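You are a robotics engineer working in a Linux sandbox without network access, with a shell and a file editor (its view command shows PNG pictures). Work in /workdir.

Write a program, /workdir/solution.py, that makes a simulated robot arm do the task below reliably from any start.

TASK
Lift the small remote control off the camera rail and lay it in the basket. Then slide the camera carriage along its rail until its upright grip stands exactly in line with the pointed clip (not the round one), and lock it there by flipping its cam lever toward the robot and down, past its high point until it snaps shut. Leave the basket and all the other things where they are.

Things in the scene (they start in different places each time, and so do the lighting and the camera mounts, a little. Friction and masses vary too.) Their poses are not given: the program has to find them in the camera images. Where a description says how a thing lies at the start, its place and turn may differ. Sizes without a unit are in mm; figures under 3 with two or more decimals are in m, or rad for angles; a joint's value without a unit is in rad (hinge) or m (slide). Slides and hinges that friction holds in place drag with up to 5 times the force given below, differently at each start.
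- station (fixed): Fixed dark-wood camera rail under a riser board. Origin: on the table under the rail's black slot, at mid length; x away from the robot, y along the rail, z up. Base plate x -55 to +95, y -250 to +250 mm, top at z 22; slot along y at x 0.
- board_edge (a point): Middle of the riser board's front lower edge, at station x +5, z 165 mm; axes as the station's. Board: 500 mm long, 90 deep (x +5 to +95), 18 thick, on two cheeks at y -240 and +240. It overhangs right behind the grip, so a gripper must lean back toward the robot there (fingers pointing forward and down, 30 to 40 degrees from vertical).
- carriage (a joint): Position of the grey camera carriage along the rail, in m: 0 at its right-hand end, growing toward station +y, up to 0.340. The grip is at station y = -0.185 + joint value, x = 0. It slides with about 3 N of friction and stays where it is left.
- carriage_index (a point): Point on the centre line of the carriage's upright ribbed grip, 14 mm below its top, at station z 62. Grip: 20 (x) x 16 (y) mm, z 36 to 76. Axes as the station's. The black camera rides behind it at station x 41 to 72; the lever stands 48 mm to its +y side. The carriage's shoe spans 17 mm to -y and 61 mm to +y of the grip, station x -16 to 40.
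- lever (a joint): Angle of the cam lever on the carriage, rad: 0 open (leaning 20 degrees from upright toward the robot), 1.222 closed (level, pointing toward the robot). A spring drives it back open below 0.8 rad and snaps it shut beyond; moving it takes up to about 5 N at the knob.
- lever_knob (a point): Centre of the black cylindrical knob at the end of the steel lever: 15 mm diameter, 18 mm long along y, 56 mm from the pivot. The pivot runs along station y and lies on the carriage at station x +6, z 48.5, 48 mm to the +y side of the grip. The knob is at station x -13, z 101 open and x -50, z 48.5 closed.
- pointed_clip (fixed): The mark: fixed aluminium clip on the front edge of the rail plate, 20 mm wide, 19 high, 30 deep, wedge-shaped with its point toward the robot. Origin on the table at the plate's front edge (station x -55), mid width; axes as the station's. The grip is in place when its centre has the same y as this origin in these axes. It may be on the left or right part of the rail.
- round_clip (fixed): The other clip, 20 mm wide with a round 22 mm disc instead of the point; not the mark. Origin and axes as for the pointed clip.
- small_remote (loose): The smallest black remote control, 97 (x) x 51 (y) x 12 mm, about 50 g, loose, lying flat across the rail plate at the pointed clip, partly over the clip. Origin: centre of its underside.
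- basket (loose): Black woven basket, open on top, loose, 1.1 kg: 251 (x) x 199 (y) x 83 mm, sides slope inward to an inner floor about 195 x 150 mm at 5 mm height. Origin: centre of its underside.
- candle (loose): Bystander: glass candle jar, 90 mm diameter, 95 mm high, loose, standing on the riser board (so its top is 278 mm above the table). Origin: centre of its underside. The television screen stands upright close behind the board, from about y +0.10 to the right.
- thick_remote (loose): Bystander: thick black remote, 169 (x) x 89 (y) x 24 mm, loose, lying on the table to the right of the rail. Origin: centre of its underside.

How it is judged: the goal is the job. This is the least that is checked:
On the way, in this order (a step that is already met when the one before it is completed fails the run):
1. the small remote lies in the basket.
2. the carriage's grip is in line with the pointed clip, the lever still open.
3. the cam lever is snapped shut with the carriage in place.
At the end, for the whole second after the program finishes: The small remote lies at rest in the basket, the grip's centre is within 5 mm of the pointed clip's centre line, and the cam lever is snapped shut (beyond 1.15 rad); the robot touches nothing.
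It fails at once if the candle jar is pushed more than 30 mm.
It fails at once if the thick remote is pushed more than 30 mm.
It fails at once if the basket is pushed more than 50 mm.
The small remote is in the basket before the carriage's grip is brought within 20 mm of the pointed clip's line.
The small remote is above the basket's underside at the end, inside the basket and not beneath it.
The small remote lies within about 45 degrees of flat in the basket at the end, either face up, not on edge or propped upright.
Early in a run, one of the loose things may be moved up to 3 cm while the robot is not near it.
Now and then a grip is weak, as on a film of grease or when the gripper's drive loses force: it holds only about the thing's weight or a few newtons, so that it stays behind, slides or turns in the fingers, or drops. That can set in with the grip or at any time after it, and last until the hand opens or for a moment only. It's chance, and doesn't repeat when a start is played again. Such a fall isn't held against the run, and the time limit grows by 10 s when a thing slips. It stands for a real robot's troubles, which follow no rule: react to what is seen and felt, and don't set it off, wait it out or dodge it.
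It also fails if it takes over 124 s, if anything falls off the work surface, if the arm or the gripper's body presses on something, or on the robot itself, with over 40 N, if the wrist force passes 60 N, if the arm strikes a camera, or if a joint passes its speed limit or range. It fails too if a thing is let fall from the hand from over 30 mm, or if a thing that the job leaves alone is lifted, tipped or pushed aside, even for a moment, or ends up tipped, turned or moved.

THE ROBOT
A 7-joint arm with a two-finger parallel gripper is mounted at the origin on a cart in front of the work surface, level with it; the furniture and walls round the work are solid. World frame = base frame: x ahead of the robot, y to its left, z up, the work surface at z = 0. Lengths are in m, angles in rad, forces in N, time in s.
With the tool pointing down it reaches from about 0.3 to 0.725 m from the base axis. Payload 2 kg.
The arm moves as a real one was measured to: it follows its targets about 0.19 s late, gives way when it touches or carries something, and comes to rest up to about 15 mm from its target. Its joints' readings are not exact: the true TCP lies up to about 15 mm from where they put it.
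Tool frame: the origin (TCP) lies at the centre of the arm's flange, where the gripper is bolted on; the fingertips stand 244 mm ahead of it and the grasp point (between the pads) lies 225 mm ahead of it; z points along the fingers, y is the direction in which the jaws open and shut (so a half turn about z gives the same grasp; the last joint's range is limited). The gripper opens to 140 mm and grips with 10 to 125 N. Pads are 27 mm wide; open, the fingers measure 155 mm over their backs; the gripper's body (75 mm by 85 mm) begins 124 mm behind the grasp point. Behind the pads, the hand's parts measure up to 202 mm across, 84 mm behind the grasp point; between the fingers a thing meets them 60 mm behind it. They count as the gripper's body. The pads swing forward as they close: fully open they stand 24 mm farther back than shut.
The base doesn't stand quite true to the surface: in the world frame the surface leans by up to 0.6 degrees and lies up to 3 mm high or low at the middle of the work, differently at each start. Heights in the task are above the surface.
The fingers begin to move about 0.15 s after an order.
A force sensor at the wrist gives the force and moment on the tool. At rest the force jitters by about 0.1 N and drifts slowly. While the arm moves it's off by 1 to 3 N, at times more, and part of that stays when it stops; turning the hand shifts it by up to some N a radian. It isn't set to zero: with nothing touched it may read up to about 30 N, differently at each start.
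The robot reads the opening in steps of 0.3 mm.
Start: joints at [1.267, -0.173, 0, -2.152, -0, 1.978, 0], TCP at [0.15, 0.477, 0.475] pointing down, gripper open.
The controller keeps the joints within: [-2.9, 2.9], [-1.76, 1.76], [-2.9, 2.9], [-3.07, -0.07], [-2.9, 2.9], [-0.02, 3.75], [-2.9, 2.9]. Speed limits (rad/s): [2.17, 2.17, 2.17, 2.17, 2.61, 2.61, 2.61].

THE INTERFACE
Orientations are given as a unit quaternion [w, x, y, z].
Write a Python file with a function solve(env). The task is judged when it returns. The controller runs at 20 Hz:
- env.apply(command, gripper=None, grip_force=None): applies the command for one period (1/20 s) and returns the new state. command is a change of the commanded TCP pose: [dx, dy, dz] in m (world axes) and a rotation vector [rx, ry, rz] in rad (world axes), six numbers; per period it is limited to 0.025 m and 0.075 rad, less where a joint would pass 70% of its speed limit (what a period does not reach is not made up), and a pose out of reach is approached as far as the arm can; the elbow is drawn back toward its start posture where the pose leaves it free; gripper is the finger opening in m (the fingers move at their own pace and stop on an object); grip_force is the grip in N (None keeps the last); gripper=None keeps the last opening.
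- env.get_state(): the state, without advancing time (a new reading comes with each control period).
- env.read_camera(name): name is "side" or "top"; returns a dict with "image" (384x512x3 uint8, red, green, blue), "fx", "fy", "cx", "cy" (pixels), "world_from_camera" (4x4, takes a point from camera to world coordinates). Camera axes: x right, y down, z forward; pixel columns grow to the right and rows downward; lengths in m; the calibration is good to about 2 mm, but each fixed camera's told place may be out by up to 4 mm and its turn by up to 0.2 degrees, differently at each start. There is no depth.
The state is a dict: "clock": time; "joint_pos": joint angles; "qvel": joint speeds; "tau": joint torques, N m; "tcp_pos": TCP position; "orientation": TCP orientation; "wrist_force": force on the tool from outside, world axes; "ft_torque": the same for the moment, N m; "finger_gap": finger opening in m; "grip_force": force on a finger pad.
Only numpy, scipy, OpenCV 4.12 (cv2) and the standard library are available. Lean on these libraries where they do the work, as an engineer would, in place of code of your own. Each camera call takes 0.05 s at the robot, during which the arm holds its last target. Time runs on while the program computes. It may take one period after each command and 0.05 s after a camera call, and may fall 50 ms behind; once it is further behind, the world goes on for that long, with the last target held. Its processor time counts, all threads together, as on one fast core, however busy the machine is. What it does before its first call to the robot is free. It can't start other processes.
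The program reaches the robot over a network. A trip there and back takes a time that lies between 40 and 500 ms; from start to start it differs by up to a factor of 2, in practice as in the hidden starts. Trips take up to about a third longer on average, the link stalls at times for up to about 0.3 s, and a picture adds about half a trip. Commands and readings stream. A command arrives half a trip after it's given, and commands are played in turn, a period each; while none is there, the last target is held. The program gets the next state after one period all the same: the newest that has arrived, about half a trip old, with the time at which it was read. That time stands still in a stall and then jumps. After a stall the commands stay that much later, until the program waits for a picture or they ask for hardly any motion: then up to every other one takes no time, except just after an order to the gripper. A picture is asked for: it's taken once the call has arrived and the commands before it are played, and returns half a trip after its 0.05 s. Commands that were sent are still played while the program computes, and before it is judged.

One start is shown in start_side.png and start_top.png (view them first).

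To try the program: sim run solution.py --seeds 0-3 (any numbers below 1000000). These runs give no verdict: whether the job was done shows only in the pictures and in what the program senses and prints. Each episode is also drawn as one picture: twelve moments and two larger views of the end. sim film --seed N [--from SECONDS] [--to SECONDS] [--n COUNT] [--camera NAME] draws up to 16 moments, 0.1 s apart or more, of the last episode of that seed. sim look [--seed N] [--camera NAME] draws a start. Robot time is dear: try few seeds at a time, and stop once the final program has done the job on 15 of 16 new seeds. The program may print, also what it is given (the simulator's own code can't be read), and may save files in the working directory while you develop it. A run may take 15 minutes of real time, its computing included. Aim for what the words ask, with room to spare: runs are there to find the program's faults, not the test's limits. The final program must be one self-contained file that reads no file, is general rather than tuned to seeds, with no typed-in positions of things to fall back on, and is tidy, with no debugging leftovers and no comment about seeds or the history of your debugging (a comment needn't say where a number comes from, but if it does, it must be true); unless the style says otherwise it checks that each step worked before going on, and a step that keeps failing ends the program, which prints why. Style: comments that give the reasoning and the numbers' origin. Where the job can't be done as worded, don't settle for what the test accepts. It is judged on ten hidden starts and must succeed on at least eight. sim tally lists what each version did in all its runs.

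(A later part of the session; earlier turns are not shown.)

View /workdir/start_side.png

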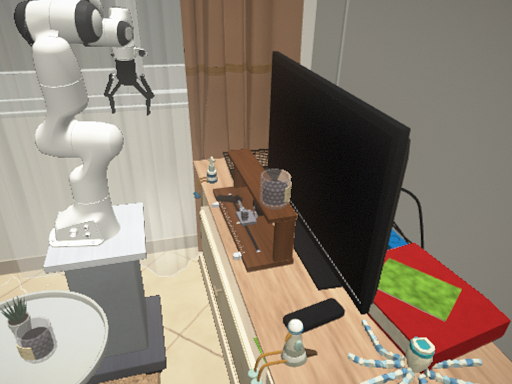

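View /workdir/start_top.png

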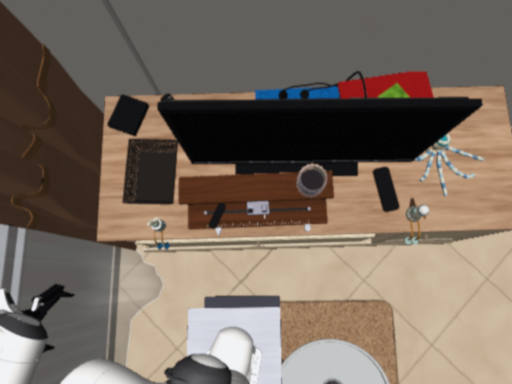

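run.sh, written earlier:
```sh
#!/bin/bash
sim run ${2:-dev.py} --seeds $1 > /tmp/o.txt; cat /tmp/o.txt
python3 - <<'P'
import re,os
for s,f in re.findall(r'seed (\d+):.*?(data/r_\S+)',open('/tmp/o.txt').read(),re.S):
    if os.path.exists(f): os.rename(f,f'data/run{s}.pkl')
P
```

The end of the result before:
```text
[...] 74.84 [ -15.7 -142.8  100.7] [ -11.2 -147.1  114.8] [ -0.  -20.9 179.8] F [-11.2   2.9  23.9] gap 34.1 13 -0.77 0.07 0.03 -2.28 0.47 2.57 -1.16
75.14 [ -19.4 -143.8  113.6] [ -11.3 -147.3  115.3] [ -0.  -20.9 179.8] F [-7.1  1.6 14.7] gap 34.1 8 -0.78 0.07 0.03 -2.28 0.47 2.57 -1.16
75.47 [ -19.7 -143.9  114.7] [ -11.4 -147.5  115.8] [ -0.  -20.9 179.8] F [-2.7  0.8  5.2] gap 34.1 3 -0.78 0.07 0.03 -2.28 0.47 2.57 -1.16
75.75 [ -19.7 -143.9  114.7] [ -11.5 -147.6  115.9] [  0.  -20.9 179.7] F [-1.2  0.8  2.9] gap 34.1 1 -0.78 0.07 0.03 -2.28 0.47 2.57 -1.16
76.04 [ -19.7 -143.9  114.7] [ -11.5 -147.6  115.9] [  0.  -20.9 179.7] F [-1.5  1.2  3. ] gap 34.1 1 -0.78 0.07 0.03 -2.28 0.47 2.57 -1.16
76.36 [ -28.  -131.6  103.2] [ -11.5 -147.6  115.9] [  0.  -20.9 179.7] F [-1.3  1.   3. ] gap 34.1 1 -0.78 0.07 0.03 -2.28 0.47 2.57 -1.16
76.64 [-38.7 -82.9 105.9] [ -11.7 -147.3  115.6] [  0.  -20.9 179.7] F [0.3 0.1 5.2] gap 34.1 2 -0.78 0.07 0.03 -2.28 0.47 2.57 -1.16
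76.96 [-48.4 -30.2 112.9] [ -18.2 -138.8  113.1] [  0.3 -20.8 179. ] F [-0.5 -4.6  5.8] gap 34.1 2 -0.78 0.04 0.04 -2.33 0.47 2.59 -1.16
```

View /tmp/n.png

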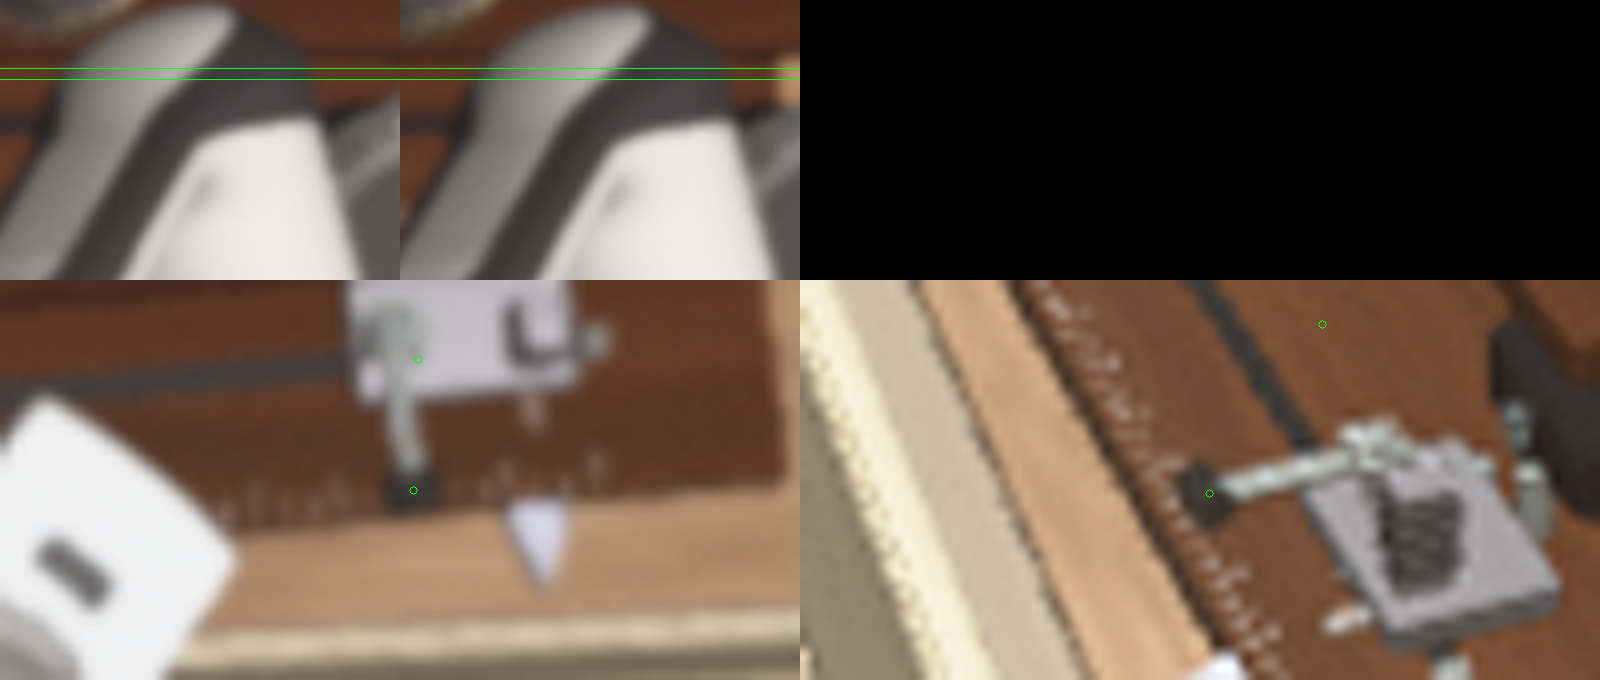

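```bash
cd /workdir && ls -la . dev && sed -n 1,520p solution.py
```

```bash
cd /workdir && sed -n 520,1000p solution.py
```

```bash
cd /workdir && cat dev.py run.sh dev/ana.py dev/ed.py dev/ends.py; sim tally
```

```text
.:
total 576
drwxr-xr-x  4 agent agent   4096 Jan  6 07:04 .
drwxr-xr-x 23 root  root    4096 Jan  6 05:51 ..
lrwxrwxrwx  1 agent agent      8 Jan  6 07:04 data -> dev/data
drwxr-xr-x  3 agent agent   4096 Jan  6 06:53 dev
-rw-r--r--  1 agent agent    642 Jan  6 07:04 dev.py
drwxr-xr-x  2 agent agent   4096 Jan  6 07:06 pics
-rwxr-xr-x  1 agent agent    261 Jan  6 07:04 run.sh
-rw-r--r--  1 agent agent  46219 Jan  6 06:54 solution.py
-rw-r--r--  1 agent agent 286072 Jan  1  1970 start_side.png
-rw-r--r--  1 agent agent 228916 Jan  1  1970 start_top.png

dev:
total 140
drwxr-xr-x 3 agent agent  4096 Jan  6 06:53 .
drwxr-xr-x 4 agent agent  4096 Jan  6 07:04 ..
-rw-r--r-- 1 agent agent  1823 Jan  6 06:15 ana.py
-rw-r--r-- 1 agent agent  2081 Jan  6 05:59 ctl.py
drwxr-xr-x 2 agent agent  4096 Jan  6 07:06 data
-rw-r--r-- 1 agent agent 45735 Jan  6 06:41 dbg_solution.py
-rw-r--r-- 1 agent agent   643 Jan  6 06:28 dev.py
-rw-r--r-- 1 agent agent   863 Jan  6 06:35 drop.py
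-rw-r--r-- 1 agent agent   247 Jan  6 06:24 ed.py
-rw-r--r-- 1 agent agent   515 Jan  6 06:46 ends.py
-rw-r--r-- 1 agent agent  2610 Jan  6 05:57 exp1.py
-rw-r--r-- 1 agent agent   471 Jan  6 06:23 gr.py
-rw-r--r-- 1 agent agent   678 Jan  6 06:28 held.py
-rw-r--r-- 1 agent agent  1130 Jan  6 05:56 kin.py
-rw-r--r-- 1 agent agent   729 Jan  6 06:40 moved.py
-rw-r--r-- 1 agent agent   390 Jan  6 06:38 parks.py
-rw-r--r-- 1 agent agent 12294 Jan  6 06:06 per.py
-rw-r--r-- 1 agent agent   248 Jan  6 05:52 probe.py
-rwxr-xr-x 1 agent agent   261 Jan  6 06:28 run.sh
-rw-r--r-- 1 agent agent  2907 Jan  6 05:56 vis0.py
-rw-r--r-- 1 agent agent   646 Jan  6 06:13 viz.py
"""Put the small remote in the basket, slide the carriage to the pointed clip, lock it.

Everything is worked out in the station's frame (x away from the robot, y along the rail,
z up), as the cameras see it. The joint readings put the fingers up to 15 mm wrong, by an
amount that changes along the rail, so the fingertips are sighted in both pictures before
each delicate move. Lengths are in m, forces in N.
"""
from collections import deque

import cv2
import numpy as np
from scipy.ndimage import map_coordinates, uniform_filter1d
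from scipy.optimize import least_squares
from scipy.spatial.transform import Rotation
from scipy.special import ndtr

# From the task's description.
PERIOD = 0.05
ARM_LAG = 0.19
PLATE_TOP, PLATE_FRONT, HALF_RAIL = 0.022, -0.055, 0.250
BOARD_FRONT, BOARD_UNDER, BOARD_TOP, CANDLE_TOP = 0.005, 0.165, 0.183, 0.278
SHOE_TOP, SHOE_RIGHT, SHOE_LEFT = 0.036, -0.017, 0.061
GRIP_WIDTH = 0.016
PIVOT_X, LEVER_Y, PIVOT_Z = 0.006, 0.048, 0.0485
LEVER_LENGTH, KNOB_RADIUS = 0.056, 0.0075
LEVER_OPEN, LEVER_SHUT = np.radians(20), np.radians(90)  # from upright
REMOTE_LENGTH, REMOTE_THICK = 0.097, 0.012
BASKET_HEIGHT, BASKET_FLOOR = 0.083, 0.005
TIP = np.array([0, 0, 0.244])  # "tip" is where the shut fingers end, whatever the opening
PAD_WIDTH = 0.027

# Measured in the pictures; remote and basket are narrower there than in the description.
REMOTE_WIDTH = 0.029
BASKET_RIM = (0.232, 0.176)
PAD_THICK = 0.006  # at the very end of a finger

# Tip height for passing over the carriage: 26 mm above the open lever's knob, while a held
# remote stays about 20 mm below the board.
CRUISE = 0.135
OVER_TABLE = 0.18  # the ornament between rail and basket is about 120 mm tall in the pictures
BOARD_MARGIN = 0.015  # twice what joint friction puts the moving hand off its path
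GRIP_FORCE = 45  # three times the carriage's greatest drag
IN_LINE = 0.0025  # half of the 5 mm allowed; the rest is for the camera's error


class Failure(Exception):
    """A step could not be done; the message says why."""


class Bump(Failure):
    """The hand met something on a path that should have been free."""


# ---------------------------------------------------------------- geometry

def transform(shift, rotvec):
    matrix = np.eye(4)
    matrix[:3, :3] = Rotation.from_rotvec(rotvec).as_matrix()
    matrix[:3, 3] = shift
    return matrix


def hand_turn(lean, yaw):
    """Fingers down, then pointed `lean` toward the heading `yaw`; the jaws stay level."""
    return Rotation.from_euler("ZYX", np.stack(np.broadcast_arrays(yaw, -lean, np.pi), -1))


def hand_pose(tip, lean_degrees, yaw=0.0):
    return np.r_[tip, np.radians(lean_degrees), yaw]


def pad_setback(gap):
    """The pads swing on an arc, 24 mm back at 140 mm open; taken as a parabola."""
    return 0.024 * (gap / 0.140) ** 2


def knob_centre(carriage, angle):
    return np.array([PIVOT_X - LEVER_LENGTH * np.sin(angle), carriage + LEVER_Y,
                     PIVOT_Z + LEVER_LENGTH * np.cos(angle)])


def board_clearance(pose, gap):
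    """Room between the hand and a wall through the board's front edge, up to the candle's top."""
    knuckles = 0.101 - 0.27 * (0.140 - gap)  # 202 mm across when open; the slope is an estimate
    # Fingers, links and body: half sizes in the tool's x and y, and their span behind the tip.
    boxes = [(PAD_WIDTH / 2, gap / 2 + 0.013, 0.0, 0.07), (0.02, knuckles, 0.07, 0.145),
             (0.0375, 0.0425, 0.143, 0.244)]
    outline = [(x, side * y, -back) for x, y, start, end in boxes for side in (-1, 1)
               for back in np.linspace(start, end, 12)]
    x, y, z = (pose[:3] + hand_turn(*pose[3:]).apply(outline)).T
    level = (z > BOARD_UNDER - 0.01) & (z < CANDLE_TOP + 0.01) & (np.abs(y) < HALF_RAIL + 0.03)
    return BOARD_FRONT - x[level].max(initial=-np.inf)


def kept_clear(pose, gap, margin=BOARD_MARGIN):
    """The pose, drawn back along its heading as far as the board requires."""
    short = max(0.0, margin - board_clearance(pose, gap))
    return pose - short * np.array([1, np.tan(pose[4]), 0, 0, 0])


# ---------------------------------------------------------------- seeing

class View:
    """A picture and the pose of its camera."""

    def __init__(self, shot, pose):
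        self.shot, self.pose = shot, pose
        self.image = shot["image"].astype(np.float32)

    def moved(self, matrix):
        return View(self.shot, matrix @ self.pose)

    def project(self, points, pose=None):
        pose = self.pose if pose is None else pose
        p = (np.asarray(points) - pose[:3, 3]) @ pose[:3, :3]
        s = self.shot
        return p[..., :2] / p[..., 2:] * (s["fx"], s["fy"]) + (s["cx"], s["cy"])

    def plan(self, xs, ys, z):
        """The picture resampled on a level grid: rows along x, columns along y."""
        uv = self.project(np.stack(np.broadcast_arrays(xs[:, None], ys, z), -1))
        return cv2.remap(self.image, uv.astype(np.float32), None, cv2.INTER_LINEAR,
                         borderMode=cv2.BORDER_REPLICATE)

    def wood_level(self):
        """Red value of the rail's plate: the yardstick for this start's lighting."""
        xs, ys = np.arange(-0.04, -0.01, 0.004), np.arange(-0.24, 0.24, 0.004)
        return np.median(self.plan(xs, ys, PLATE_TOP)[..., 0])


def lookup(image, uv):
    return map_coordinates(image, [uv[..., 1], uv[..., 0]], order=1, mode="nearest")


def fit_edges(view, edges, motion, spread):
    """Move the camera until the given dark-to-light edges lie on those in its picture.

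    An edge is (start, end, direction of the light side, samples). `motion` turns the
    parameters into a transform, and `spread` is how large each is expected to be.
    """
    points = np.vstack([np.linspace(a, b, n) for a, b, _, n in edges])
    outward = np.vstack([[light] * n for _, _, light, n in edges])
    along = np.vstack([[np.subtract(b, a)] * n for a, b, _, n in edges])
    grey = view.image[..., :2].mean(-1)
    params = np.zeros(len(spread))
    for reach in (5, 3, 2.5):  # pixels searched to either side
        pose = motion(params) @ view.pose
        uv = view.project(points, pose)
        tangent = view.project(points + 0.01 * along, pose) - uv
        normal = tangent[:, ::-1] * (1, -1) / np.linalg.norm(tangent, axis=1)[:, None]
        light = view.project(points + 0.001 * outward, pose) - uv
        normal *= np.sign(np.sum(normal * light, 1))[:, None]
        steps = np.arange(-reach, reach + 0.01, 0.25)
        profile = lookup(grey, uv[:, None] + normal[:, None] * steps[:, None])
        rise = np.clip(np.diff(profile), 0, None) ** 2
        found = uv + normal * (rise @ (steps[1:] - 0.125) / (rise.sum(1) + 1e-9))[:, None]
        clear = profile[:, -1] - profile[:, 0] > 30

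        def misfit(p):
            return np.sum((view.project(points, motion(p) @ view.pose) - found) * normal, 1) * clear

        params = least_squares(lambda p: np.r_[misfit(p), 0.3 * p / spread], params,
                               loss="cauchy", f_scale=0.4, x_scale=spread).x
    if np.mean(clear & (np.abs(misfit(params)) < 1.0)) < 0.5:
        raise Failure("the rail's outline does not match the picture")
    return view.moved(motion(params))


def find_station(top):
    """Take the top view from the world frame to the station's.

    The largest red-brown patch within reach gives a first guess, its edges the rest.
    """
    xs, ys = np.arange(0.3, 0.8, 0.003), np.arange(-0.55, 0.45, 0.003)
    red, green, blue = cv2.split(top.plan(xs, ys, PLATE_TOP))
    wood = ((red > 1.45 * green) & (red > 1.7 * blue) & (red > 45)).astype(np.uint8)
    wood = cv2.morphologyEx(wood, cv2.MORPH_OPEN, np.ones((3, 3)))
    wood = cv2.morphologyEx(wood, cv2.MORPH_CLOSE, np.ones((7, 7)))
    count, labels, stats, _ = cv2.connectedComponentsWithStats(wood)
    if count < 2:
        raise Failure("the rail is not in the picture")
    rows, cols = np.nonzero(labels == 1 + np.argmax(stats[1:, cv2.CC_STAT_AREA]))
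    patch = np.c_[xs[rows], ys[cols]]
    box = cv2.boxPoints(cv2.minAreaRect(patch.astype(np.float32)))
    long_side = max(box[1] - box[0], box[2] - box[1], key=np.linalg.norm)
    unturn = transform(0, (0, 0, np.arctan(long_side[0] / long_side[1])))
    x, y = unturn[:2, :2] @ patch.T
    front = np.percentile(x, 0.5)
    ends = y[x < front + 0.04]
    centre = transform((PLATE_FRONT - front, -(ends.min() + ends.max()) / 2, 0), np.zeros(3))

    edges = [((PLATE_FRONT, -0.24, 0), (PLATE_FRONT, 0.24, 0), (-1, 0, 0), 40)]
    for side in (-1, 1):
        y = side * HALF_RAIL
        edges += [((-0.048, y, PLATE_TOP), (0.015, y, PLATE_TOP), (0, side, 0), 10),
                  ((0.012, y, BOARD_TOP), (0.060, y, BOARD_TOP), (0, side, 0), 6)]
    return fit_edges(top.moved(centre @ unturn), edges,
                     lambda p: transform((p[0], p[1], 0), (0, 0, p[2])), np.array([0.02, 0.02, 0.05]))


def align_side(side):
    """Make the side view agree with the top view, using the plate's outline on the table."""
    edges = [((PLATE_FRONT, -0.24, 0), (PLATE_FRONT, 0.24, 0), (-1, 0, 0), 30),
             ((-0.048, HALF_RAIL, PLATE_TOP), (0.010, HALF_RAIL, PLATE_TOP), (0, 1, 0), 15),
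             ((-0.048, -HALF_RAIL, 0), (0.085, -HALF_RAIL, 0), (0, -1, 0), 15)]
    return fit_edges(side, edges, lambda p: transform(p[:3], p[3:]),
                     np.array([0.005, 0.005, 0.005, 0.007, 0.003, 0.003]))


def match_shape(score, xs, ys, size, corner, rim, yaws):
    """Place a rounded rectangle where `score` (-1 to 1) is high inside it and low around it.

    Returns centre, yaw and quality (1 for a perfect match, 0 on an even ground).
    """
    cell = xs[1] - xs[0]
    half = int((np.hypot(*size) / 2 + rim) / cell) + 1
    x, y = np.mgrid[-half:half + 1, -half:half + 1] * cell
    padded = np.pad(score.astype(np.float32), half)
    matches = []
    for yaw in yaws:
        c, s = np.cos(yaw), np.sin(yaw)
        a = np.abs(c * x + s * y) - size[0] / 2 + corner
        b = np.abs(c * y - s * x) - size[1] / 2 + corner
        outside = np.hypot(a.clip(0), b.clip(0)) + np.maximum(a, b).clip(None, 0) - corner
        inner = np.clip(0.5 - outside / cell, 0, 1)
        ring = np.clip(0.5 - (outside - rim) / cell, 0, 1) - inner
        kernel = (inner / inner.sum() - ring / ring.sum()).astype(np.float32) / 2
        _, quality, _, (col, row) = cv2.minMaxLoc(cv2.matchTemplate(padded, kernel, cv2.TM_CCORR))
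        matches.append((np.array([xs[row], ys[col]]), yaw, quality))
    return max(matches, key=lambda match: match[2])


def find_basket(top):
    """Centre and yaw of the basket, a dark rectangle on the light table left of the rail."""
    xs, ys = np.arange(-0.12, 0.40, 0.004), np.arange(HALF_RAIL - 0.02, 0.80, 0.004)
    dark = np.clip(3 * (1.25 - top.plan(xs, ys, BASKET_HEIGHT)[..., 0] / top.wood_level()), -1, 1)
    centre, yaw, quality = match_shape(dark, xs, ys, BASKET_RIM, 0.005, 0.02,
                                       np.radians(np.arange(-60, 61, 3)))
    if quality < 0.55:
        raise Failure("the basket is not to be seen")
    return centre, yaw


def match_remote(score_at, x_range, y_range):
    """Match the remote's outline coarsely within the ranges, then finely around the result."""
    yaws = np.radians(np.arange(-90, 90, 10))
    for cell in (0.004, 0.001):
        xs, ys = np.arange(*x_range, cell), np.arange(*y_range, cell)
        centre, yaw, quality = match_shape(score_at(xs, ys), xs, ys, (REMOTE_LENGTH, REMOTE_WIDTH),
                                           0.012, 0.010, yaws)
        x_range, y_range = centre[:, None] + (-0.07, 0.07)
        yaws = yaw + np.radians(np.arange(-7.5, 8, 1.5))
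    return centre, yaw, quality


def find_remote(top, x_range, y_range):
    """Centre and yaw of the remote on the plate or the table, or None.

    In full view it matches to 0.6 or more. On the rail the board may hide part of it and
    only the slot (under 0.4) competes; on the table the basket's corners reach 0.5.
    """
    z, eye, wood = PLATE_TOP + 0.008, top.pose[:3, 3], top.wood_level()

    def black(xs, ys):
        # What the board or the white wrist hides counts neither for nor against.
        k = (eye[2] - BOARD_UNDER) / (eye[2] - z)
        x, y = eye[0] + k * (xs - eye[0]), eye[1] + k * (ys - eye[1])
        red, _, blue = cv2.split(top.plan(xs, ys, z))
        white = ((blue > 0.8 * red) & (red > wood)).astype(np.uint8)
        blur = 2 * round(0.004 / (xs[1] - xs[0])) + 1  # edges smear by about a pixel, 4 mm
        hidden = cv2.dilate(white, np.ones((blur, blur))) > 0
        hidden |= (x[:, None] > BOARD_FRONT - 0.003) & (np.abs(y) < HALF_RAIL + 0.003)
        return np.clip((0.68 - red / wood) / 0.2, -1, 1) * ~hidden

    centre, yaw, quality = match_remote(black, x_range, y_range)
    return (centre, yaw) if quality > (0.42 if abs(centre[1]) < HALF_RAIL else 0.58) else None


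def remote_in_basket(top, basket):
    """Whether the remote's full outline shows in the basket, as it does when it lies flat.

    Both are black, but the remote is darker than the floor by some 15 to 20 grey levels.
    It matches to about 0.8, an empty basket to 0.3 at most.
    """
    centre, yaw = basket

    def darker(xs, ys):
        dx, dy = xs[:, None] - centre[0], ys - centre[1]
        along, across = dx * np.cos(yaw) + dy * np.sin(yaw), dy * np.cos(yaw) - dx * np.sin(yaw)
        inside = (np.abs(along) < BASKET_RIM[0] / 2) & (np.abs(across) < BASKET_RIM[1] / 2 + 0.01)
        red = top.plan(xs, ys, BASKET_FLOOR + REMOTE_THICK)[..., 0]
        floor = np.percentile(red[inside], 30)  # the table shows through the walls: they are lighter
        return np.clip((floor - red - 7) / 4, -1, 1) * inside

    return match_remote(darker, *(centre[:, None] + (-0.12, 0.12)))[2] > 0.5


def peak_centre(ys, profile, near, half):
    """Centroid of the hump in `profile` within `half` of `near`."""
    for _ in range(3):
        inside = np.abs(ys - near) < half
        weight = np.clip(profile[inside] - 0.2 * profile[inside].max(), 0, None) + 1e-9
        near = weight @ ys[inside] / weight.sum()
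    return near


def find_mark(top):
    """The y of the pointed clip: of the two grey spots before the plate, the one that tapers."""
    xs, ys = np.arange(-0.083, -0.058, 0.001), np.arange(-0.22, 0.22, 0.0005)
    # Top (z 19 mm) and sides both show, so the outline is taken a little below the top.
    red, _, blue = cv2.split(top.plan(xs, ys, 0.014))
    metal = blue - np.median(blue / red) * red  # zero on wood, whatever its grain
    profile = metal[8:].mean(0)
    clips = []
    for half in (ys < 0, ys > 0):
        y = peak_centre(ys, profile, ys[np.argmax(uniform_filter1d(profile, 30) * half)], 0.018)
        patch = metal[:, np.abs(ys - y) < 0.016]
        clips.append((patch[6:14].sum() / patch[17:].sum(), y, patch.max()))
    # Outer over inner width measures about 0.6 for the wedge and 0.95 for the disc.
    (taper, y, contrast), (other_taper, _, _) = sorted(clips)
    if contrast < 30 or other_taper - taper < 0.1:
        raise Failure("the pointed clip cannot be told from the round one")
    return y


def shoe_profile(top):
    """Red and blue along the rail behind the grip, where the grey shoe stands out from the wood."""
    ys = np.arange(-0.24, 0.24, 0.0005)
    red, _, blue = top.plan(np.arange(0.020, 0.027, 0.002), ys, SHOE_TOP - 0.003).mean(0).T
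    return ys, red, blue


def find_carriage(top):
    """The y of the grip, from both ends of the shoe and the white pointer in line with it."""
    ys, _, blue = shoe_profile(top)
    length = SHOE_LEFT - SHOE_RIGHT
    middle = ys[np.argmax(uniform_filter1d(blue, round(length / (ys[1] - ys[0]))))]
    right = peak_centre(ys, np.gradient(blue), middle - length / 2, 0.008) - SHOE_RIGHT
    left = peak_centre(ys, -np.gradient(blue), middle + length / 2, 0.008) - SHOE_LEFT
    strip = top.plan(np.arange(-0.028, -0.020, 0.001), ys, PLATE_TOP + 0.002)[..., 2].mean(0)
    pointer = peak_centre(ys, strip - np.median(strip), (left + right) / 2, 0.010)
    if abs(left - right) > 0.005:
        raise Failure("the carriage is not to be seen")
    return np.median([left, right, pointer])


def find_held_carriage(top, empty_top, near, within):
    """The y of the grip while the hand is on it, or `near` if the arm hides both ends of the shoe.

    An end counts only if there is bare wood on one side of it and shoe on the other.
    """
    ys, red, blue = shoe_profile(top)
    _, empty_red, empty_blue = shoe_profile(empty_top)
    wood_red, wood_blue = np.median(empty_red), np.median(empty_blue)
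    shoe = np.percentile(empty_blue, 92) - wood_blue  # the shoe is a sixth of the profile
    found = []
    for end, outward in ((SHOE_RIGHT, -1), (SHOE_LEFT, 1)):
        drop = -outward * np.gradient(blue)
        edge = ys[np.argmax(drop * (np.abs(ys - near - end) < within))]
        edge = peak_centre(ys, drop, edge, 0.008)
        beside = edge + outward * np.array([0.009, 0.013])
        bare = (np.all(np.abs(np.interp(beside, ys, red) / wood_red - 1) < 0.22)
                and np.all(np.interp(beside, ys, blue) < wood_blue + 0.15 * shoe))
        grey = (np.interp(edge - outward * 0.006, ys, blue) - wood_blue) / shoe
        if bare and 0.7 < grey < 1.2:
            found.append(edge - end)
    return np.mean(found) if found else near


def lever_is_shut(views, carriage):
    """Whether the black knob (0.4 of the wood's red) shows at its shut place, not its open one."""
    def red(angle):
        return sum(lookup(v.image[..., 0], v.project(knob_centre(carriage, angle)[None]))[0]
                   / v.wood_level() for v in views) / len(views)

    return red(LEVER_SHUT) < min(0.6, red(LEVER_OPEN))


def depth_inside(outline, pixels):
    """How far inside a convex outline (in cv2.convexHull's order) each pixel lies."""
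    sides = np.roll(outline, -1, 0) - outline
    inward = sides[:, ::-1] * (-1, 1) / np.linalg.norm(sides, axis=1)[:, None]
    return np.einsum("pek,ek->pe", pixels[:, None] - outline, inward).min(1)


class FingerSighting:
    """The ends of the two black fingers in one picture, against one taken without the hand."""

    HALF = 20  # pixels around the tip that are used

    def __init__(self, view, empty, blur, tip, turn, gap):
        self.view, self.blur, self.tip = view, blur, tip
        # The fingers thicken by about a tenth of the way back from their ends.
        self.fingers = [tip + turn.apply([(x, side * (gap / 2 + y), -back - pad_setback(gap))
                                          for back in (0, 0.06) for y in (0, PAD_THICK + 0.1 * back)
                                          for x in (-PAD_WIDTH / 2, PAD_WIDTH / 2)])
                        for side in (-1, 1)]
        self.hulls = [cv2.convexHull(view.project(f).astype(np.float32), returnPoints=False).ravel()
                      for f in self.fingers]

        # Only pixels on or near the last 20 mm: farther back the links join the outline.
        self.uv = view.project(tip)
        span = np.arange(-self.HALF, self.HALF + 1)
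        pixels = np.stack(np.meshgrid(span, span), -1).reshape(-1, 2)
        back = view.project(tip - turn.apply((0, 0, 0.02))) - self.uv
        near = self.depth(np.zeros(3), pixels + self.uv) > -3.5
        self.pixels = pixels[near & (pixels @ back < back @ back)]

        self.seen, ground = view.image[..., 0], empty.image[..., 0]
        self.ground = ground * np.median(self.seen / (ground + 1e-3))
        u, v = self.uv.astype(int)
        window = np.s_[max(v - 25, 0):v + 25, max(u - 25, 0):u + 25]
        darkened = self.seen[window][self.seen[window] < self.ground[window] - 20]
        if darkened.size < 20:
            raise Failure("the fingers are not to be seen")
        self.black = np.percentile(darkened, 8)
        # The white wrist may hide a finger; such pixels say nothing.
        wrist = cv2.morphologyEx((self.seen > self.ground + 25).astype(np.uint8), cv2.MORPH_OPEN,
                                 np.ones((2, 2)))
        self.usable = cv2.dilate(wrist, np.ones((5, 5))) == 0

    def depth(self, shift, pixels):
        return np.max([depth_inside(self.view.project(f + shift)[hull], pixels)
                       for f, hull in zip(self.fingers, self.hulls)], 0)

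    def votes(self, shifts):
        """For each shift, how much finger shows inside the outline and ground around it."""
        finger = np.abs(self.seen - self.ground) - np.abs(self.seen - self.black)
        kernel = np.zeros((2 * self.HALF + 1,) * 2, np.float32)
        cover = ndtr(self.depth(np.zeros(3), self.pixels + self.uv) / 0.5)
        weights = cover / cover.sum() - (1 - cover) / (1 - cover).sum()
        kernel[tuple((self.pixels + self.HALF).T[::-1])] = weights / 2
        match = cv2.filter2D(np.clip(finger / 40, -1, 1) * self.usable, -1, kernel)
        return lookup(match, self.view.project(self.tip + shifts))

    def misfit(self, shift, around):
        """Grey levels by which the fingers, painted onto the ground, miss the picture."""
        pixels = self.pixels + np.round(self.view.project(self.tip + around)).astype(int)
        cover = ndtr(self.depth(shift, pixels) / self.blur)
        at = tuple(pixels.T[::-1])
        return (self.ground[at] * (1 - cover) + self.black * cover - self.seen[at]) * self.usable[at]


def find_fingertips(views, empty_views, tip, turn, gap):
    """The shift from `tip`, where the readings put the fingers, to where they are seen."""
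    blurs = (0.9, 0.5)  # pixels; the top picture is the softer
    sightings = [FingerSighting(view, empty, blur, tip, turn, gap)
                 for view, empty, blur in zip(views, empty_views, blurs)]
    steps = np.arange(-0.026, 0.027, 0.002)  # 15 mm from the joints, the rest from the cameras
    shifts = np.stack(np.meshgrid(steps, steps, steps), -1).reshape(-1, 3)
    votes = np.mean([s.votes(shifts) for s in sightings], 0)
    if votes.max() < 0.25:
        raise Failure("the fingers are not to be seen")
    start = shifts[np.argmax(votes)]
    fit = least_squares(lambda shift: np.concatenate([s.misfit(shift, start) for s in sightings]),
                        start, loss="soft_l1", f_scale=8.0, x_scale=0.001)
    return fit.x


# ---------------------------------------------------------------- moving

class Arm:
    """Moves the fingertips through poses (x, y, z, lean, yaw) in the station's frame."""

    def __init__(self, env, station_from_world, trip):
        self.env = env
        self.frame = Rotation.from_matrix(station_from_world[:3, :3])
        self.origin = station_from_world[:3, 3]
        # From giving a command to reading most of its result; the last 0.2 s are measured.
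        self.lag = trip + ARM_LAG + 0.2
        self.on_the_way = deque(maxlen=round(self.lag / PERIOD))  # corrections not yet in the readings
        self.bias = np.zeros(3)  # seen tip - tip by the readings
        self.state = env.get_state()
        yaw, pitch, _ = self.turn.as_euler("ZYX")
        self.pose = np.r_[self.tip, -pitch, yaw]  # where the commands so far should take it
        self.zero_force()

    @property
    def turn(self):
        return self.frame * Rotation.from_quat(self.state["orientation"], scalar_first=True)

    @property
    def tip(self):
        return self.frame.apply(self.state["tcp_pos"]) + self.origin + self.turn.apply(TIP) + self.bias

    @property
    def force(self):
        return self.frame.apply(self.state["wrist_force"] - self.force_zero)

    @property
    def gap(self):
        return self.state["finger_gap"]

    def zero_force(self):
        self.force_zero = np.array(self.state["wrist_force"])

    def step(self, pose=None, correction=(0.0,) * 6, **gripper):
        """One period: on to `pose`, plus a shift and a twist that make up for the arm's errors."""
        pose = self.pose if pose is None else pose
        old, new = hand_turn(*self.pose[3:]), Rotation.from_rotvec(correction[3:]) * hand_turn(*pose[3:])
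        shift = pose[:3] - self.pose[:3] + correction[:3] - new.apply(TIP) + old.apply(TIP)
        command = self.frame.inv().apply([shift, (new * old.inv()).as_rotvec()])
        self.state = self.env.apply(command.ravel(), **gripper)
        self.on_the_way.append(correction)
        self.pose = pose

    def steer(self, pose, error, twist=(0.0, 0.0, 0.0)):
        """A step that works off an error, less what is already on its way, so as not to overshoot."""
        correction = 0.2 * (np.r_[error, twist] - np.sum(self.on_the_way, 0))
        self.step(pose, correction)
        return correction

    def hold(self, seconds):
        for _ in range(round(seconds / PERIOD)):
            self.step()

    def rest(self):
        """Wait until the last command has been played and the hand stands still."""
        self.hold(self.lag - 0.15)
        for _ in range(10):
```

```text
        for _ in range(10):
            tip, clock = self.tip, self.state["clock"]
            self.hold(0.15)
            if self.state["clock"] > clock and np.linalg.norm(self.tip - tip) < 0.0006:
                break

    def path(self, waypoints, speed):
        """One pose per period through the waypoints, with the corners and ends rounded off."""
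        knots = np.vstack([self.pose, *waypoints])
        legs = np.diff(knots, axis=0)
        times = np.maximum(np.linalg.norm(legs[:, :3], axis=1) / speed,
                           np.linalg.norm(legs[:, 3:], axis=1) / 0.5)  # rad/s
        times = np.r_[0, np.cumsum(times + 1e-6)]
        ticks = np.arange(-0.2, times[-1] + 0.25, PERIOD)
        poses = np.transpose([np.interp(ticks, times, column) for column in knots.T])
        return uniform_filter1d(poses, 7, axis=0, mode="nearest")[1:]

    def check_free(self, limit):
        if np.linalg.norm(self.force) > limit:
            raise Bump(f"the hand met something at {np.round(self.tip, 3)}")

    def travel(self, waypoints, speed, until=None, limit=20):
        """Follow a path through free space. Returns True if `until()` ended it early."""
        self.zero_force()
        for pose in self.path(waypoints, speed):
            self.step(pose)
            self.check_free(limit)
            if until and until():
                return True
        return False

    def approach(self, pose, speed, touch=None, limit=12):
        """Go straight to `pose`, steering against sideways errors.

        With `touch` (N), stops when something pushes back that hard and returns True.
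        """
        way = pose[:3] - self.pose[:3]
        way /= np.linalg.norm(way) + 1e-9
        self.zero_force()
        for next_pose in [*self.path([pose], speed), *[pose] * round(self.lag / PERIOD)]:
            error = pose[:3] - self.tip
            self.steer(next_pose, error - way * (error @ way))
            if touch and -self.force @ way > touch:
                return True
            self.check_free(limit)
        return False

    def settle(self, tolerance):
        """Work off what is left between the hand and its pose; joint friction leaves some mm."""
        self.zero_force()
        for _ in range(round(2.5 / PERIOD)):
            error = self.pose[:3] - self.tip
            twist = (hand_turn(*self.pose[3:]) * self.turn.inv()).as_rotvec()
            askew = np.linalg.norm(twist) > 0.035  # more than friction explains
            if np.linalg.norm(error) < tolerance and not askew:
                break
            self.steer(self.pose, error, twist * askew)
            self.check_free(15)

    def back_off(self):
        """Leave whatever was met the way the fingers point, after the commands on their way."""
        self.hold(self.lag)
        away = self.tip - 0.03 * self.turn.apply((0, 0, 1))
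        for pose in self.path([np.r_[away, self.pose[3:]]], 0.06):
            self.step(pose)
        self.rest()

    def jaws(self, gap, force, wait=True):
        """Order an opening. Waiting, it is approached gently, so as not to knock anything."""
        if not wait:
            self.step(gripper=gap, grip_force=force)
            return
        for order in np.linspace(self.gap, gap, 2 + int(abs(gap - self.gap) / 0.004))[1:]:
            self.step(gripper=order, grip_force=force)
        self.hold(self.lag)


# ---------------------------------------------------------------- the job

class Job:
    # In front of the table, left of the rail: from here the arm hides neither rail nor basket.
    PARK = hand_pose((-0.15, 0.36, 0.21), 12)
    # The lean is kept as small as the board allows. From about 25 degrees on, low over the
    # plate, the wrist is stretched straight and the elbow is near its limit.
    SIGHT_LEAN = 26  # enough for the fingers to show beyond the wrist from above
    GRIP_LEAN = 20
    HOOK_LEAN = 32

    def __init__(self, env):
        self.env = env
        start = env.get_state()["clock"]
        shots = [env.read_camera(name) for name in ("top", "side")]
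        # A picture takes 0.05 s and about 1.5 trips; dividing by less errs on the patient side.
        trip = np.clip(((env.get_state()["clock"] - start) / 2 - 0.05) / 1.3, 0.1, 0.7)
        top, side = (View(shot, shot["world_from_camera"]) for shot in shots)
        self.top = find_station(top)
        station_from_world = self.top.pose @ np.linalg.inv(top.pose)
        self.side = align_side(side.moved(station_from_world))
        self.empty = (self.top, self.side)  # the latest pictures with the hand out of the way
        self.basket = find_basket(self.top)
        self.arm = Arm(env, station_from_world, trip)
        self.overhang = REMOTE_LENGTH / 2  # of the held remote's far end beyond the fingers

    def say(self, text):
        print(f"{self.arm.state['clock']:5.1f} s  {text}")

    def look_top(self):
        return View(self.env.read_camera("top"), self.top.pose)

    def look(self):
        return self.look_top(), View(self.env.read_camera("side"), self.side.pose)

    def sight_fingers(self):
        """Correct the arm's readings by the cameras. Returns the pictures."""
        arm = self.arm
        arm.rest()
        views = self.look()
        arm.step()
        arm.bias = find_fingertips(views, self.empty, arm.tip - arm.bias, arm.turn, arm.gap)
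        arm.pose = np.r_[arm.tip, arm.pose[3:]]
        return views

    def route(self, goal):
        """Waypoints to a hovering pose, keeping in front of the board and above the knob."""
        ends = (self.arm.pose[1], goal[1])
        if abs(ends[0] - ends[1]) < 0.02 or min(ends) > HALF_RAIL + 0.05:
            return [goal]
        return [hand_pose((-0.06, y, np.interp(y, (0.15, 0.3), (0.15, OVER_TABLE))), 18)
                for y in np.clip(ends, -0.3, 0.33)] + [goal]

    def park(self):
        """Get the arm out of the way and take fresh pictures."""
        self.arm.travel(self.route(self.PARK), 0.2)
        self.arm.hold(ARM_LAG)
        self.empty = self.look()
        self.basket = find_basket(self.empty[0])

    # ------------------------------------------------------------ the remote

    def stow_remote(self):
        near = None  # where the remote was last seen, as long as it cannot have gone far
        bumps = 0
        for _ in range(6):
            try:
                if not self.holding():
                    near = self.pick_remote(self.search_remote() if near is None else near)
                if self.holding():
                    near = None
                    self.carry_remote()
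            except Bump as bump:
                self.say(bump)
                self.arm.back_off()
                near, bumps = None, bumps + 1
                if bumps == 2:
                    raise Failure("something is in the way of moving the remote") from bump
            if near is None and not self.holding():
                self.park()
                if remote_in_basket(self.empty[0], self.basket):
                    self.say("the remote lies in the basket")
                    return
        raise Failure("the remote did not get into the basket in six tries")

    def holding(self):
        """The jaws were ordered shut and something keeps them apart."""
        return REMOTE_THICK / 2 < self.arm.gap < 0.055

    def firm(self):
        return self.holding() and self.arm.state["grip_force"] > GRIP_FORCE / 3

    def search_remote(self):
        remote = find_remote(self.empty[0], (-0.13, 0.15), (-0.28, self.basket[0][1]))
        if remote is None:
            raise Failure("the remote lies neither flat in the basket nor anywhere in sight")
        return remote[0]

    def pick_remote(self, near):
        """Try to lift the remote. Returns where it lay, or None if it was not about `near`."""
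        arm, gap = self.arm, 0.065  # 18 mm to spare on either side of the remote
        # The remote may have moved since the last picture, so sight the fingers where it stays
        # in view. From above, the wrist's bulge covers up to 150 mm to the right of the fingers.
        y = min(near[1] + (0.19 if near[1] < 0 else -0.15), 0.1)
        arm.jaws(gap, GRIP_FORCE, wait=False)
        via = [self.PARK] if arm.pose[1] > self.PARK[1] + 0.05 else []
        arm.travel(via + self.route(hand_pose((-0.03, y, 0.15), self.SIGHT_LEAN)), 0.22)
        top, _ = self.sight_fingers()
        remote = find_remote(top, *(near[:, None] + (-0.085, 0.085)))
        if remote is None:
            return None
        centre, yaw = remote

        # Grasp at the middle, where its weight has no lever on the pads, leaning just enough
        # to clear the board. The hand yaws by 45 degrees at most; the jaws turn the remote the rest.
        on_plate = centre[0] > PLATE_FRONT - 0.01 and abs(centre[1]) < HALF_RAIL + 0.02
        ground = PLATE_TOP if on_plate else 0.0
        yaw = np.clip(yaw, -np.pi / 4, np.pi / 4)
        for lean in range(16, 23, 2):
            grasp = hand_pose((*centre, ground + PAD_WIDTH / 2 * np.sin(np.radians(lean))), lean, yaw)
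            if board_clearance(grasp, gap) > BOARD_MARGIN:
                break
        grasp = kept_clear(grasp, gap)
        self.overhang = REMOTE_LENGTH / 2 + np.linalg.norm(grasp[:2] - centre)
        hover = CRUISE if centre[1] < HALF_RAIL - 0.05 else OVER_TABLE
        climb = [kept_clear(np.r_[grasp[:2], z, grasp[3:]], gap)
                 for z in np.linspace(grasp[2] + 0.018, hover, 4)]

        self.say(f"grasping the remote at {np.round(grasp[:2], 3)}")
        if hover == CRUISE:
            arm.travel([kept_clear(climb[-1] + (0, 0, 0.01, 0, 0), gap, 0.025), *climb[-2::-1]], 0.12)
        else:  # dropped beside the rail, perhaps next to the ornament or the basket: go gently
            arm.travel(self.route(climb[-1]), 0.15)
            arm.travel(climb[-2::-1], 0.04, limit=6)
        arm.rest()
        arm.settle(0.005)
        # The remote is only 12 mm thick: feel for the ground, then lift the pads by as much
        # as they swing forward in closing.
        if not arm.approach(grasp - (0, 0, 0.03, 0, 0), 0.016, touch=4):
            raise Bump("the fingers found no ground beside the remote")
        contact = arm.tip
        seat = np.r_[arm.pose[:2], contact[2] + pad_setback(gap) - 0.003, grasp[3:]]
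        arm.travel([seat], 0.04)
        self.lift_remote(seat, climb, gap)
        return centre

    def lift_remote(self, seat, climb, gap):
        """Shut the jaws and climb. Ends at the top, either holding the remote or open."""
        arm = self.arm
        for _ in range(3):
            arm.jaws(0.0, GRIP_FORCE)
            if not self.holding():
                self.say("the jaws shut on nothing")
                break
            if self.firm():
                if not arm.travel(climb, 0.08, until=lambda: not self.firm()):
                    return
                self.say("the grip gave way in lifting")
                # If it is still between the pads, put it back rather than let it fall.
                down = [pose for pose in climb[:0:-1] if pose[2] < arm.pose[2]] + [climb[0]]
                if not arm.travel(down, 0.1, until=lambda: not self.holding()):
                    arm.approach(seat, 0.025, touch=4)
                break
            self.say("the grip is weak, gripping anew")
            arm.jaws(gap, GRIP_FORCE)
        arm.jaws(gap, GRIP_FORCE)
        arm.travel([pose for pose in climb if pose[2] > arm.pose[2]], 0.12)

    def carry_remote(self):
        """Carry it into the basket, as far from the table's edge as the board allows, lest it drop."""
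        self.basket = find_basket(self.look_top())  # it, too, may have been moved
        arm, (centre, yaw) = self.arm, self.basket
        lean = np.degrees(arm.pose[3])
        # With the remote's own middle over the floor's, its ends stay 40 mm from the walls.
        spot = centre - (self.overhang - REMOTE_LENGTH / 2) * np.array([np.cos(yaw), np.sin(yaw)])
        x = BOARD_FRONT - 0.005 - self.overhang  # with its far end in front of the board's edge
        way = [hand_pose((min(x + 0.025, -0.025), 0.14, CRUISE), lean),
               hand_pose((x, 0.20, CRUISE), lean),
               hand_pose((x, 0.27, 0.155), lean),
               hand_pose((x, 0.32, OVER_TABLE), lean)]
        way = [pose for pose in way if pose[1] > arm.pose[1] + 0.02]
        floor = BASKET_FLOOR + PAD_WIDTH / 2 * np.sin(arm.pose[3])
        way += [hand_pose((*spot, z), lean, yaw) for z in (OVER_TABLE - 0.02, floor + 0.05)]
        if arm.travel(way, 0.16, until=lambda: not self.holding()):
            self.say("the remote has slipped out of the fingers")
            arm.hold(0.2)
            arm.travel([kept_clear(np.r_[arm.pose[:2], OVER_TABLE, arm.pose[3:]], 0.0)], 0.12)
            return

        # Set it down by feel. An early touch means it has turned in the fingers and hangs
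        # end down; lightly held, it folds flat when pressed on.
        arm.jaws(0.0, 12, wait=False)
        arm.rest()
        below = hand_pose((*spot, floor - 0.03), lean, yaw)
        if not arm.approach(below, 0.022, touch=4, limit=20):
            raise Bump("the basket's floor was not felt")
        if arm.tip[2] > floor + 0.012:
            arm.approach(below, 0.015, touch=8, limit=25)
        arm.travel([np.r_[arm.pose[:2], arm.tip[2], arm.pose[3:]]], 0.05)
        arm.jaws(0.065, 12)
        arm.travel([hand_pose((*spot, OVER_TABLE), lean, yaw)], 0.15)

    # ------------------------------------------------------------ the carriage

    def align_carriage(self, mark):
        carriage = find_carriage(self.empty[0])
        for _ in range(4):
            try:
                self.slide(carriage, mark)
            except Bump as bump:
                self.say(bump)
                self.arm.back_off()
            carriage = self.inspect()
            self.say(f"the grip is {(carriage - mark) * 1e3:+.1f} mm from the mark")
            if abs(carriage - mark) < IN_LINE:
                return carriage
        raise Failure("the carriage did not come in line with the mark in four tries")

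    def inspect(self):
        """Step aside to the left, behind the carriage for the side camera, and measure it."""
        arm = self.arm
        arm.travel([hand_pose((-0.04, arm.pose[1], CRUISE + 0.01), 20),
                    hand_pose((-0.075, arm.pose[1] + 0.19, 0.17), 18)], 0.18)
        arm.hold(ARM_LAG)
        self.empty = self.look()
        return find_carriage(self.empty[0])

    def slide(self, carriage, mark):
        # Open just so far that the left finger passes midway between grip and lever.
        arm, gap = self.arm, 0.034
        arm.jaws(gap, GRIP_FORCE, wait=False)
        # Sighted from above the knob, the fingers do not merge with it in the side view.
        arm.travel(self.route(hand_pose((-0.025, carriage + LEVER_Y - 0.01, 0.15), self.SIGHT_LEAN)), 0.2)
        self.sight_fingers()
        # The tips end 19 mm down the 40 mm grip, clear of the shoe.
        seat = hand_pose((-0.002, carriage, 0.057), self.GRIP_LEAN)
        arm.travel([seat + (-0.026, 0, 0.09, 0, 0)], 0.08)
        arm.approach(seat + (-0.018, 0, 0.062, 0, 0), 0.05)
        arm.settle(0.0025)
        arm.approach(seat, 0.04)
        for _ in range(3):
            arm.jaws(0.0, GRIP_FORCE)
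            if self.gripping():
                carriage = self.drag(carriage, mark)
            gave_way = self.holding() and not self.gripping()
            arm.jaws(gap, GRIP_FORCE)
            arm.pose = np.r_[arm.tip, arm.pose[3:]]
            if not gave_way:
                break
            self.say("the grip on the carriage gave way, gripping anew")
            carriage = find_held_carriage(self.look_top(), self.empty[0], carriage, 0.04)
            arm.approach(np.r_[seat[0], carriage, seat[2:]], 0.03)
        arm.approach(hand_pose((-0.03, carriage, CRUISE - 0.01), self.GRIP_LEAN), 0.06)

    def gripping(self):
        return self.firm() and abs(self.arm.gap - GRIP_WIDTH) < 0.006

    def drag(self, carriage, mark):
        """Pull the held carriage to the mark. Returns where it is then.

        The arm is a soft spring: the carriage trails the command by as much as its friction
        stretches that spring (about 2.5 mm per N, measured) and so comes in from one side.
        """
        arm = self.arm
        arm.zero_force()
        offset = carriage - arm.tip[1]  # drifts by some mm along the rail

        def error():
            return mark - offset - arm.tip[1]

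        def going():  # its drag is 15 N at most
            return self.gripping() and np.linalg.norm(arm.force) < 25

        def pull(pose, along=0.0):
            # Yield across the rail to forces beyond the sensor's error in motion.
            across = (arm.force - np.clip(arm.force, -4, 4)) * 0.0005
            return arm.steer(pose, (across[0], along, across[2]))[1]

        for _ in range(2):  # two strides by the readings, stopping short by more than that drift
            if abs(error()) > 0.012 and going():
                for pose in arm.path([arm.pose + (0, error() - 0.007 * np.sign(error()), 0, 0, 0)], 0.07):
                    pull(pose)
                    if not going():
                        break
                arm.hold(arm.lag)

        seen, crept = [], 0.0
        for _ in range(4):  # then look, creep, and look again
            if not going():
                break
            top = self.look_top()
            arm.step()
            seen.append(find_held_carriage(top, self.empty[0], arm.tip[1] + offset, 0.010) - arm.tip[1])
            offset = np.mean(seen[-2:])
            if abs(error()) < 0.0013:
                break
            for _ in range(round(5.0 / PERIOD)):
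                if abs(error()) < 0.0007 or not going():
                    break
                crept += pull(arm.pose, np.clip(error(), -0.012, 0.012))
            arm.hold(0.2)

        # Take the load off, or the hand would spring against the carriage when it opens.
        carriage = arm.tip[1] + offset
        stretch = arm.pose[1] + crept - arm.tip[1]
        arm.travel([arm.pose - (0, 0.8 * stretch, 0, 0, 0)], 0.05)
        return carriage

    # ------------------------------------------------------------ the lever

    def lock_lever(self, carriage, mark):
        for _ in range(3):
            try:
                self.flip(carriage)
            except Bump as bump:
                self.say(bump)
                self.arm.back_off()
            carriage = self.inspect()
            shut = lever_is_shut(self.empty, carriage)
            self.say(f"the lever is {'shut' if shut else 'open'}, "
                     f"the grip {(carriage - mark) * 1e3:+.1f} mm from the mark")
            if shut and abs(carriage - mark) > 0.005:
                raise Failure("the carriage moved off the mark while being locked")
            if shut:
                return
            if abs(carriage - mark) > IN_LINE:
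                carriage = self.align_carriage(mark)
        raise Failure("the lever did not snap shut in three tries")

    def flip(self, carriage):
        """Reach behind the knob with shut fingers and draw it down along its arc."""
        arm = self.arm

        def behind_knob(angle, lean, clear, past):
            """The fingers' near face `clear` of the knob, their end `past` its centre."""
            t = np.radians(lean)
            ahead, down = np.array([np.cos(t), 0, np.sin(t)]), np.array([np.sin(t), 0, -np.cos(t)])
            tip = knob_centre(carriage, angle) + (KNOB_RADIUS + clear + PAD_WIDTH / 2) * ahead
            return hand_pose(tip + past * down, lean)

        # Knob and board leave the fingers 15 mm of play; 7 of it go to the knob's side.
        # The run-up takes the slack out of the joints before the fingers get between them.
        run_up, ready, hooked = (behind_knob(LEVER_OPEN, self.HOOK_LEAN, 0.007, past)
                                 for past in (-0.040, -0.014, 0.011))
        arm.jaws(0.034, GRIP_FORCE, wait=False)
        arm.travel(self.route(run_up - (0.016, 0, 0, 0, 0)), 0.18)
        self.sight_fingers()
        arm.jaws(0.0, GRIP_FORCE, wait=False)
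        arm.travel([run_up], 0.06)
        arm.approach(ready, 0.04)
        arm.settle(0.002)
        arm.approach(hooked, 0.025)

        # The high point is 66 degrees from upright. The arm gives way by up to 20 mm, so it
        # is steered on until the fingers themselves have come to 80.
        arm.zero_force()
        arc = [behind_knob(np.radians(angle), lean, 0, 0.010)
               for angle, lean in zip(np.linspace(20, 80, 8), np.linspace(self.HOOK_LEAN, 22, 8))]
        for pose in [*arm.path(arc, 0.035), *[arc[-1]] * round(arm.lag / PERIOD)]:
            arm.steer(pose, (0, pose[1] - arm.tip[1], 0))
            arm.check_free(25)
        for _ in range(round(3.0 / PERIOD)):
            if arm.tip[2] < arm.pose[2] + 0.005 or np.linalg.norm(arm.force) > 15:
                break
            arm.steer(arm.pose, 0.5 * (arm.pose[:3] - arm.tip))
        arm.travel([arm.pose + (-0.01, 0, 0.06, 0, 0)], 0.1)


def solve(env):
    try:
        job = Job(env)
        job.stow_remote()
        mark = find_mark(job.empty[0])  # only now: the remote lay over it
        carriage = job.align_carriage(mark)
        job.lock_lever(carriage, mark)
        job.say("done")
    except Failure as failure:
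        print(f"Stopped: {failure}")
```

```text
import sys; sys.path.insert(0,'/workdir')
import pickle,time,numpy as np,traceback
import solution
class Log:
    def __init__(s,e): s.e=e;s.L=[];s.I=[]
    def get_state(s): return s.e.get_state()
    def apply(s,c,**k):
        if s.L and s.L[-1][2]['clock']>86: raise RuntimeError('late')
        r=s.e.apply(c,**k);s.L.append((np.array(c),k,r));return r
    def read_camera(s,n):
        r=s.e.read_camera(n);s.I.append((n,r,len(s.L)));return r
def solve(env):
    e=Log(env)
    try: solution.solve(e)
    except Exception: print(traceback.format_exc())
    f=f'data/r_{time.time():.3f}.pkl';print(f);pickle.dump((e.L,e.I),open(f,'wb'))
#!/bin/bash
sim run ${2:-dev.py} --seeds $1 > /tmp/o.txt; cat /tmp/o.txt
python3 - <<'P'
import re,os
for s,f in re.findall(r'seed (\d+):(?:(?!\nseed).)*?(data/r_\S+)',open('/tmp/o.txt').read(),re.S):
    if os.path.exists(f): os.rename(f,f'data/run{s}.pkl')
P
import sys; sys.path.insert(0,'/workdir')
from viz import *
import pickle
np.set_printoptions(suppress=True,linewidth=220,precision=1)
def load(seed):
    L,I=pickle.load(open(f'data/run{seed}.pkl','rb'));c=I[0][1]
    top=find_station(View(c,c['world_from_camera']));W=top.pose@np.linalg.inv(c['world_from_camera']);side=align_side(View(I[1][1],W@I[1][1]['world_from_camera']))
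    return L,I,top,side,W
def tip(s,W):
    R=Rotation.from_matrix(W[:3,:3])*Rotation.from_quat(s['orientation'],scalar_first=True);return W[:3,:3]@s['tcp_pos']+W[:3,3]+R.apply([0,0,.244]),R
if __name__=='__main__':
    L,I,top,side,W=load(sys.argv[1])
    if len(sys.argv)>2:
        a,b=map(float,sys.argv[2:4]);k=int(sys.argv[4]) if len(sys.argv)>4 else 4
        s=L[0][2];p=s['tcp_pos'].copy();R=Rotation.from_quat(s['orientation'],scalar_first=True);F0=None
        for i,(c,g,s) in enumerate(L):
            p=p+c[:3];R=Rotation.from_rotvec(c[3:])*R
            if a<s['clock']<b and i%k==0:
                if F0 is None:F0=s['wrist_force']
                t,r=tip(s,W);print('%.2f'%s['clock'],tip(dict(tcp_pos=p,orientation=R.as_quat(scalar_first=True)),W)[0]*1e3,t*1e3,r.as_euler('ZYX',degrees=True),'F',W[:3,:3]@(s['wrist_force']-F0),'gap %.1f %.0f'%(s['finger_gap']*1e3,s['grip_force']),' '.join('%.2f'%x for x in s['joint_pos']))
    else:
        rows=[];pairs=[(i,I[i],I[i+1]) for i in range(len(I)-1) if I[i][0]=='top' and I[i+1][0]=='side'];empty=None
        for i,a,b in pairs:
            V=[View(a[1],top.pose),View(b[1],side.pose)];s=L[min(a[2],len(L)-1)][2];t,R=tip(s,W)
            if a[2] and R.as_euler('ZYX',degrees=True)[1]<-23:
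                A=(V,empty,t,R,s['finger_gap']);rows.append(overlay(*A,find_fingertips(*A),'%.0f'%s['clock']))
            else: empty=V
        cv2.imwrite('/tmp/m.png',np.vstack(rows))
s=open('solution.py').read()
def rep(a,b):
    global s
    assert s.count(a)==1,(s.count(a),a)
    s=s.replace(a,b)
def between(a,b,new):
    global s
    i=s.index(a);j=s.index(b,i);s=s[:i]+new+s[j:]
def save(): open('solution.py','w').write(s)
import cv2,sys,glob,os,numpy as np
r=[]
for s in sys.argv[1:]:
    im=cv2.imread(max(glob.glob(f'pics/film_*_{s}.png'),key=os.path.getmtime));im=(255*(im/255)**.7).astype('u1')
    a=cv2.resize(im[820:985,105:455],(700,330),interpolation=cv2.INTER_CUBIC);b=cv2.resize(im[880:1012,835:955],(300,330),interpolation=cv2.INTER_CUBIC)
    cv2.putText(a,s,(300,25),0,.9,(0,255,255),2);r.append(np.hstack([a,b]))
r+=[r[0]*0]*(len(r)%2)
cv2.imwrite('/tmp/m.png',np.vstack([np.hstack(r[i:i+2]) for i in range(0,len(r),2)]))
version 1, probe.py: 2 runs, on seeds 0-1; peak wrist force 0 N, highest fall 0 mm, largest shift of a thing to be left alone 0 mm
version 2, probe.py: 18 runs, on seeds 2-19; peak wrist force 0 N, highest fall 0 mm, largest shift of a thing to be left alone 0 mm
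version 3, exp1.py: 1 runs, on seeds 0; peak wrist force 22 N, highest fall 0 mm, largest shift of a thing to be left alone 0 mm
version 4, dev.py: 7 runs, on seeds 0-6; peak wrist force 31 N, highest fall 1 mm, largest shift of a thing to be left alone 0 mm
version 5, dev.py: 7 runs, on seeds 1,3,7-9,103; peak wrist force 26 N, highest fall 0 mm, largest shift of a thing to be left alone 0 mm
version 6, drop.py: 4 runs, on seeds 10-12,18; peak wrist force 45 N, highest fall 519 mm, largest shift of a thing to be left alone 10 mm
version 7, solution.py: 16 runs, on seeds 100-115; peak wrist force 26 N, highest fall 4 mm, largest shift of a thing to be left alone 4 mm
version 8, solution.py as it stands: 16 runs, on seeds 200-215; peak wrist force 20 N, highest fall 0 mm, largest shift of a thing to be left alone 0 mm
version 9, dev.py: 2 runs, on seeds 212,214; peak wrist force 30 N, highest fall 0 mm, largest shift of a thing to be left alone 0 mm
```

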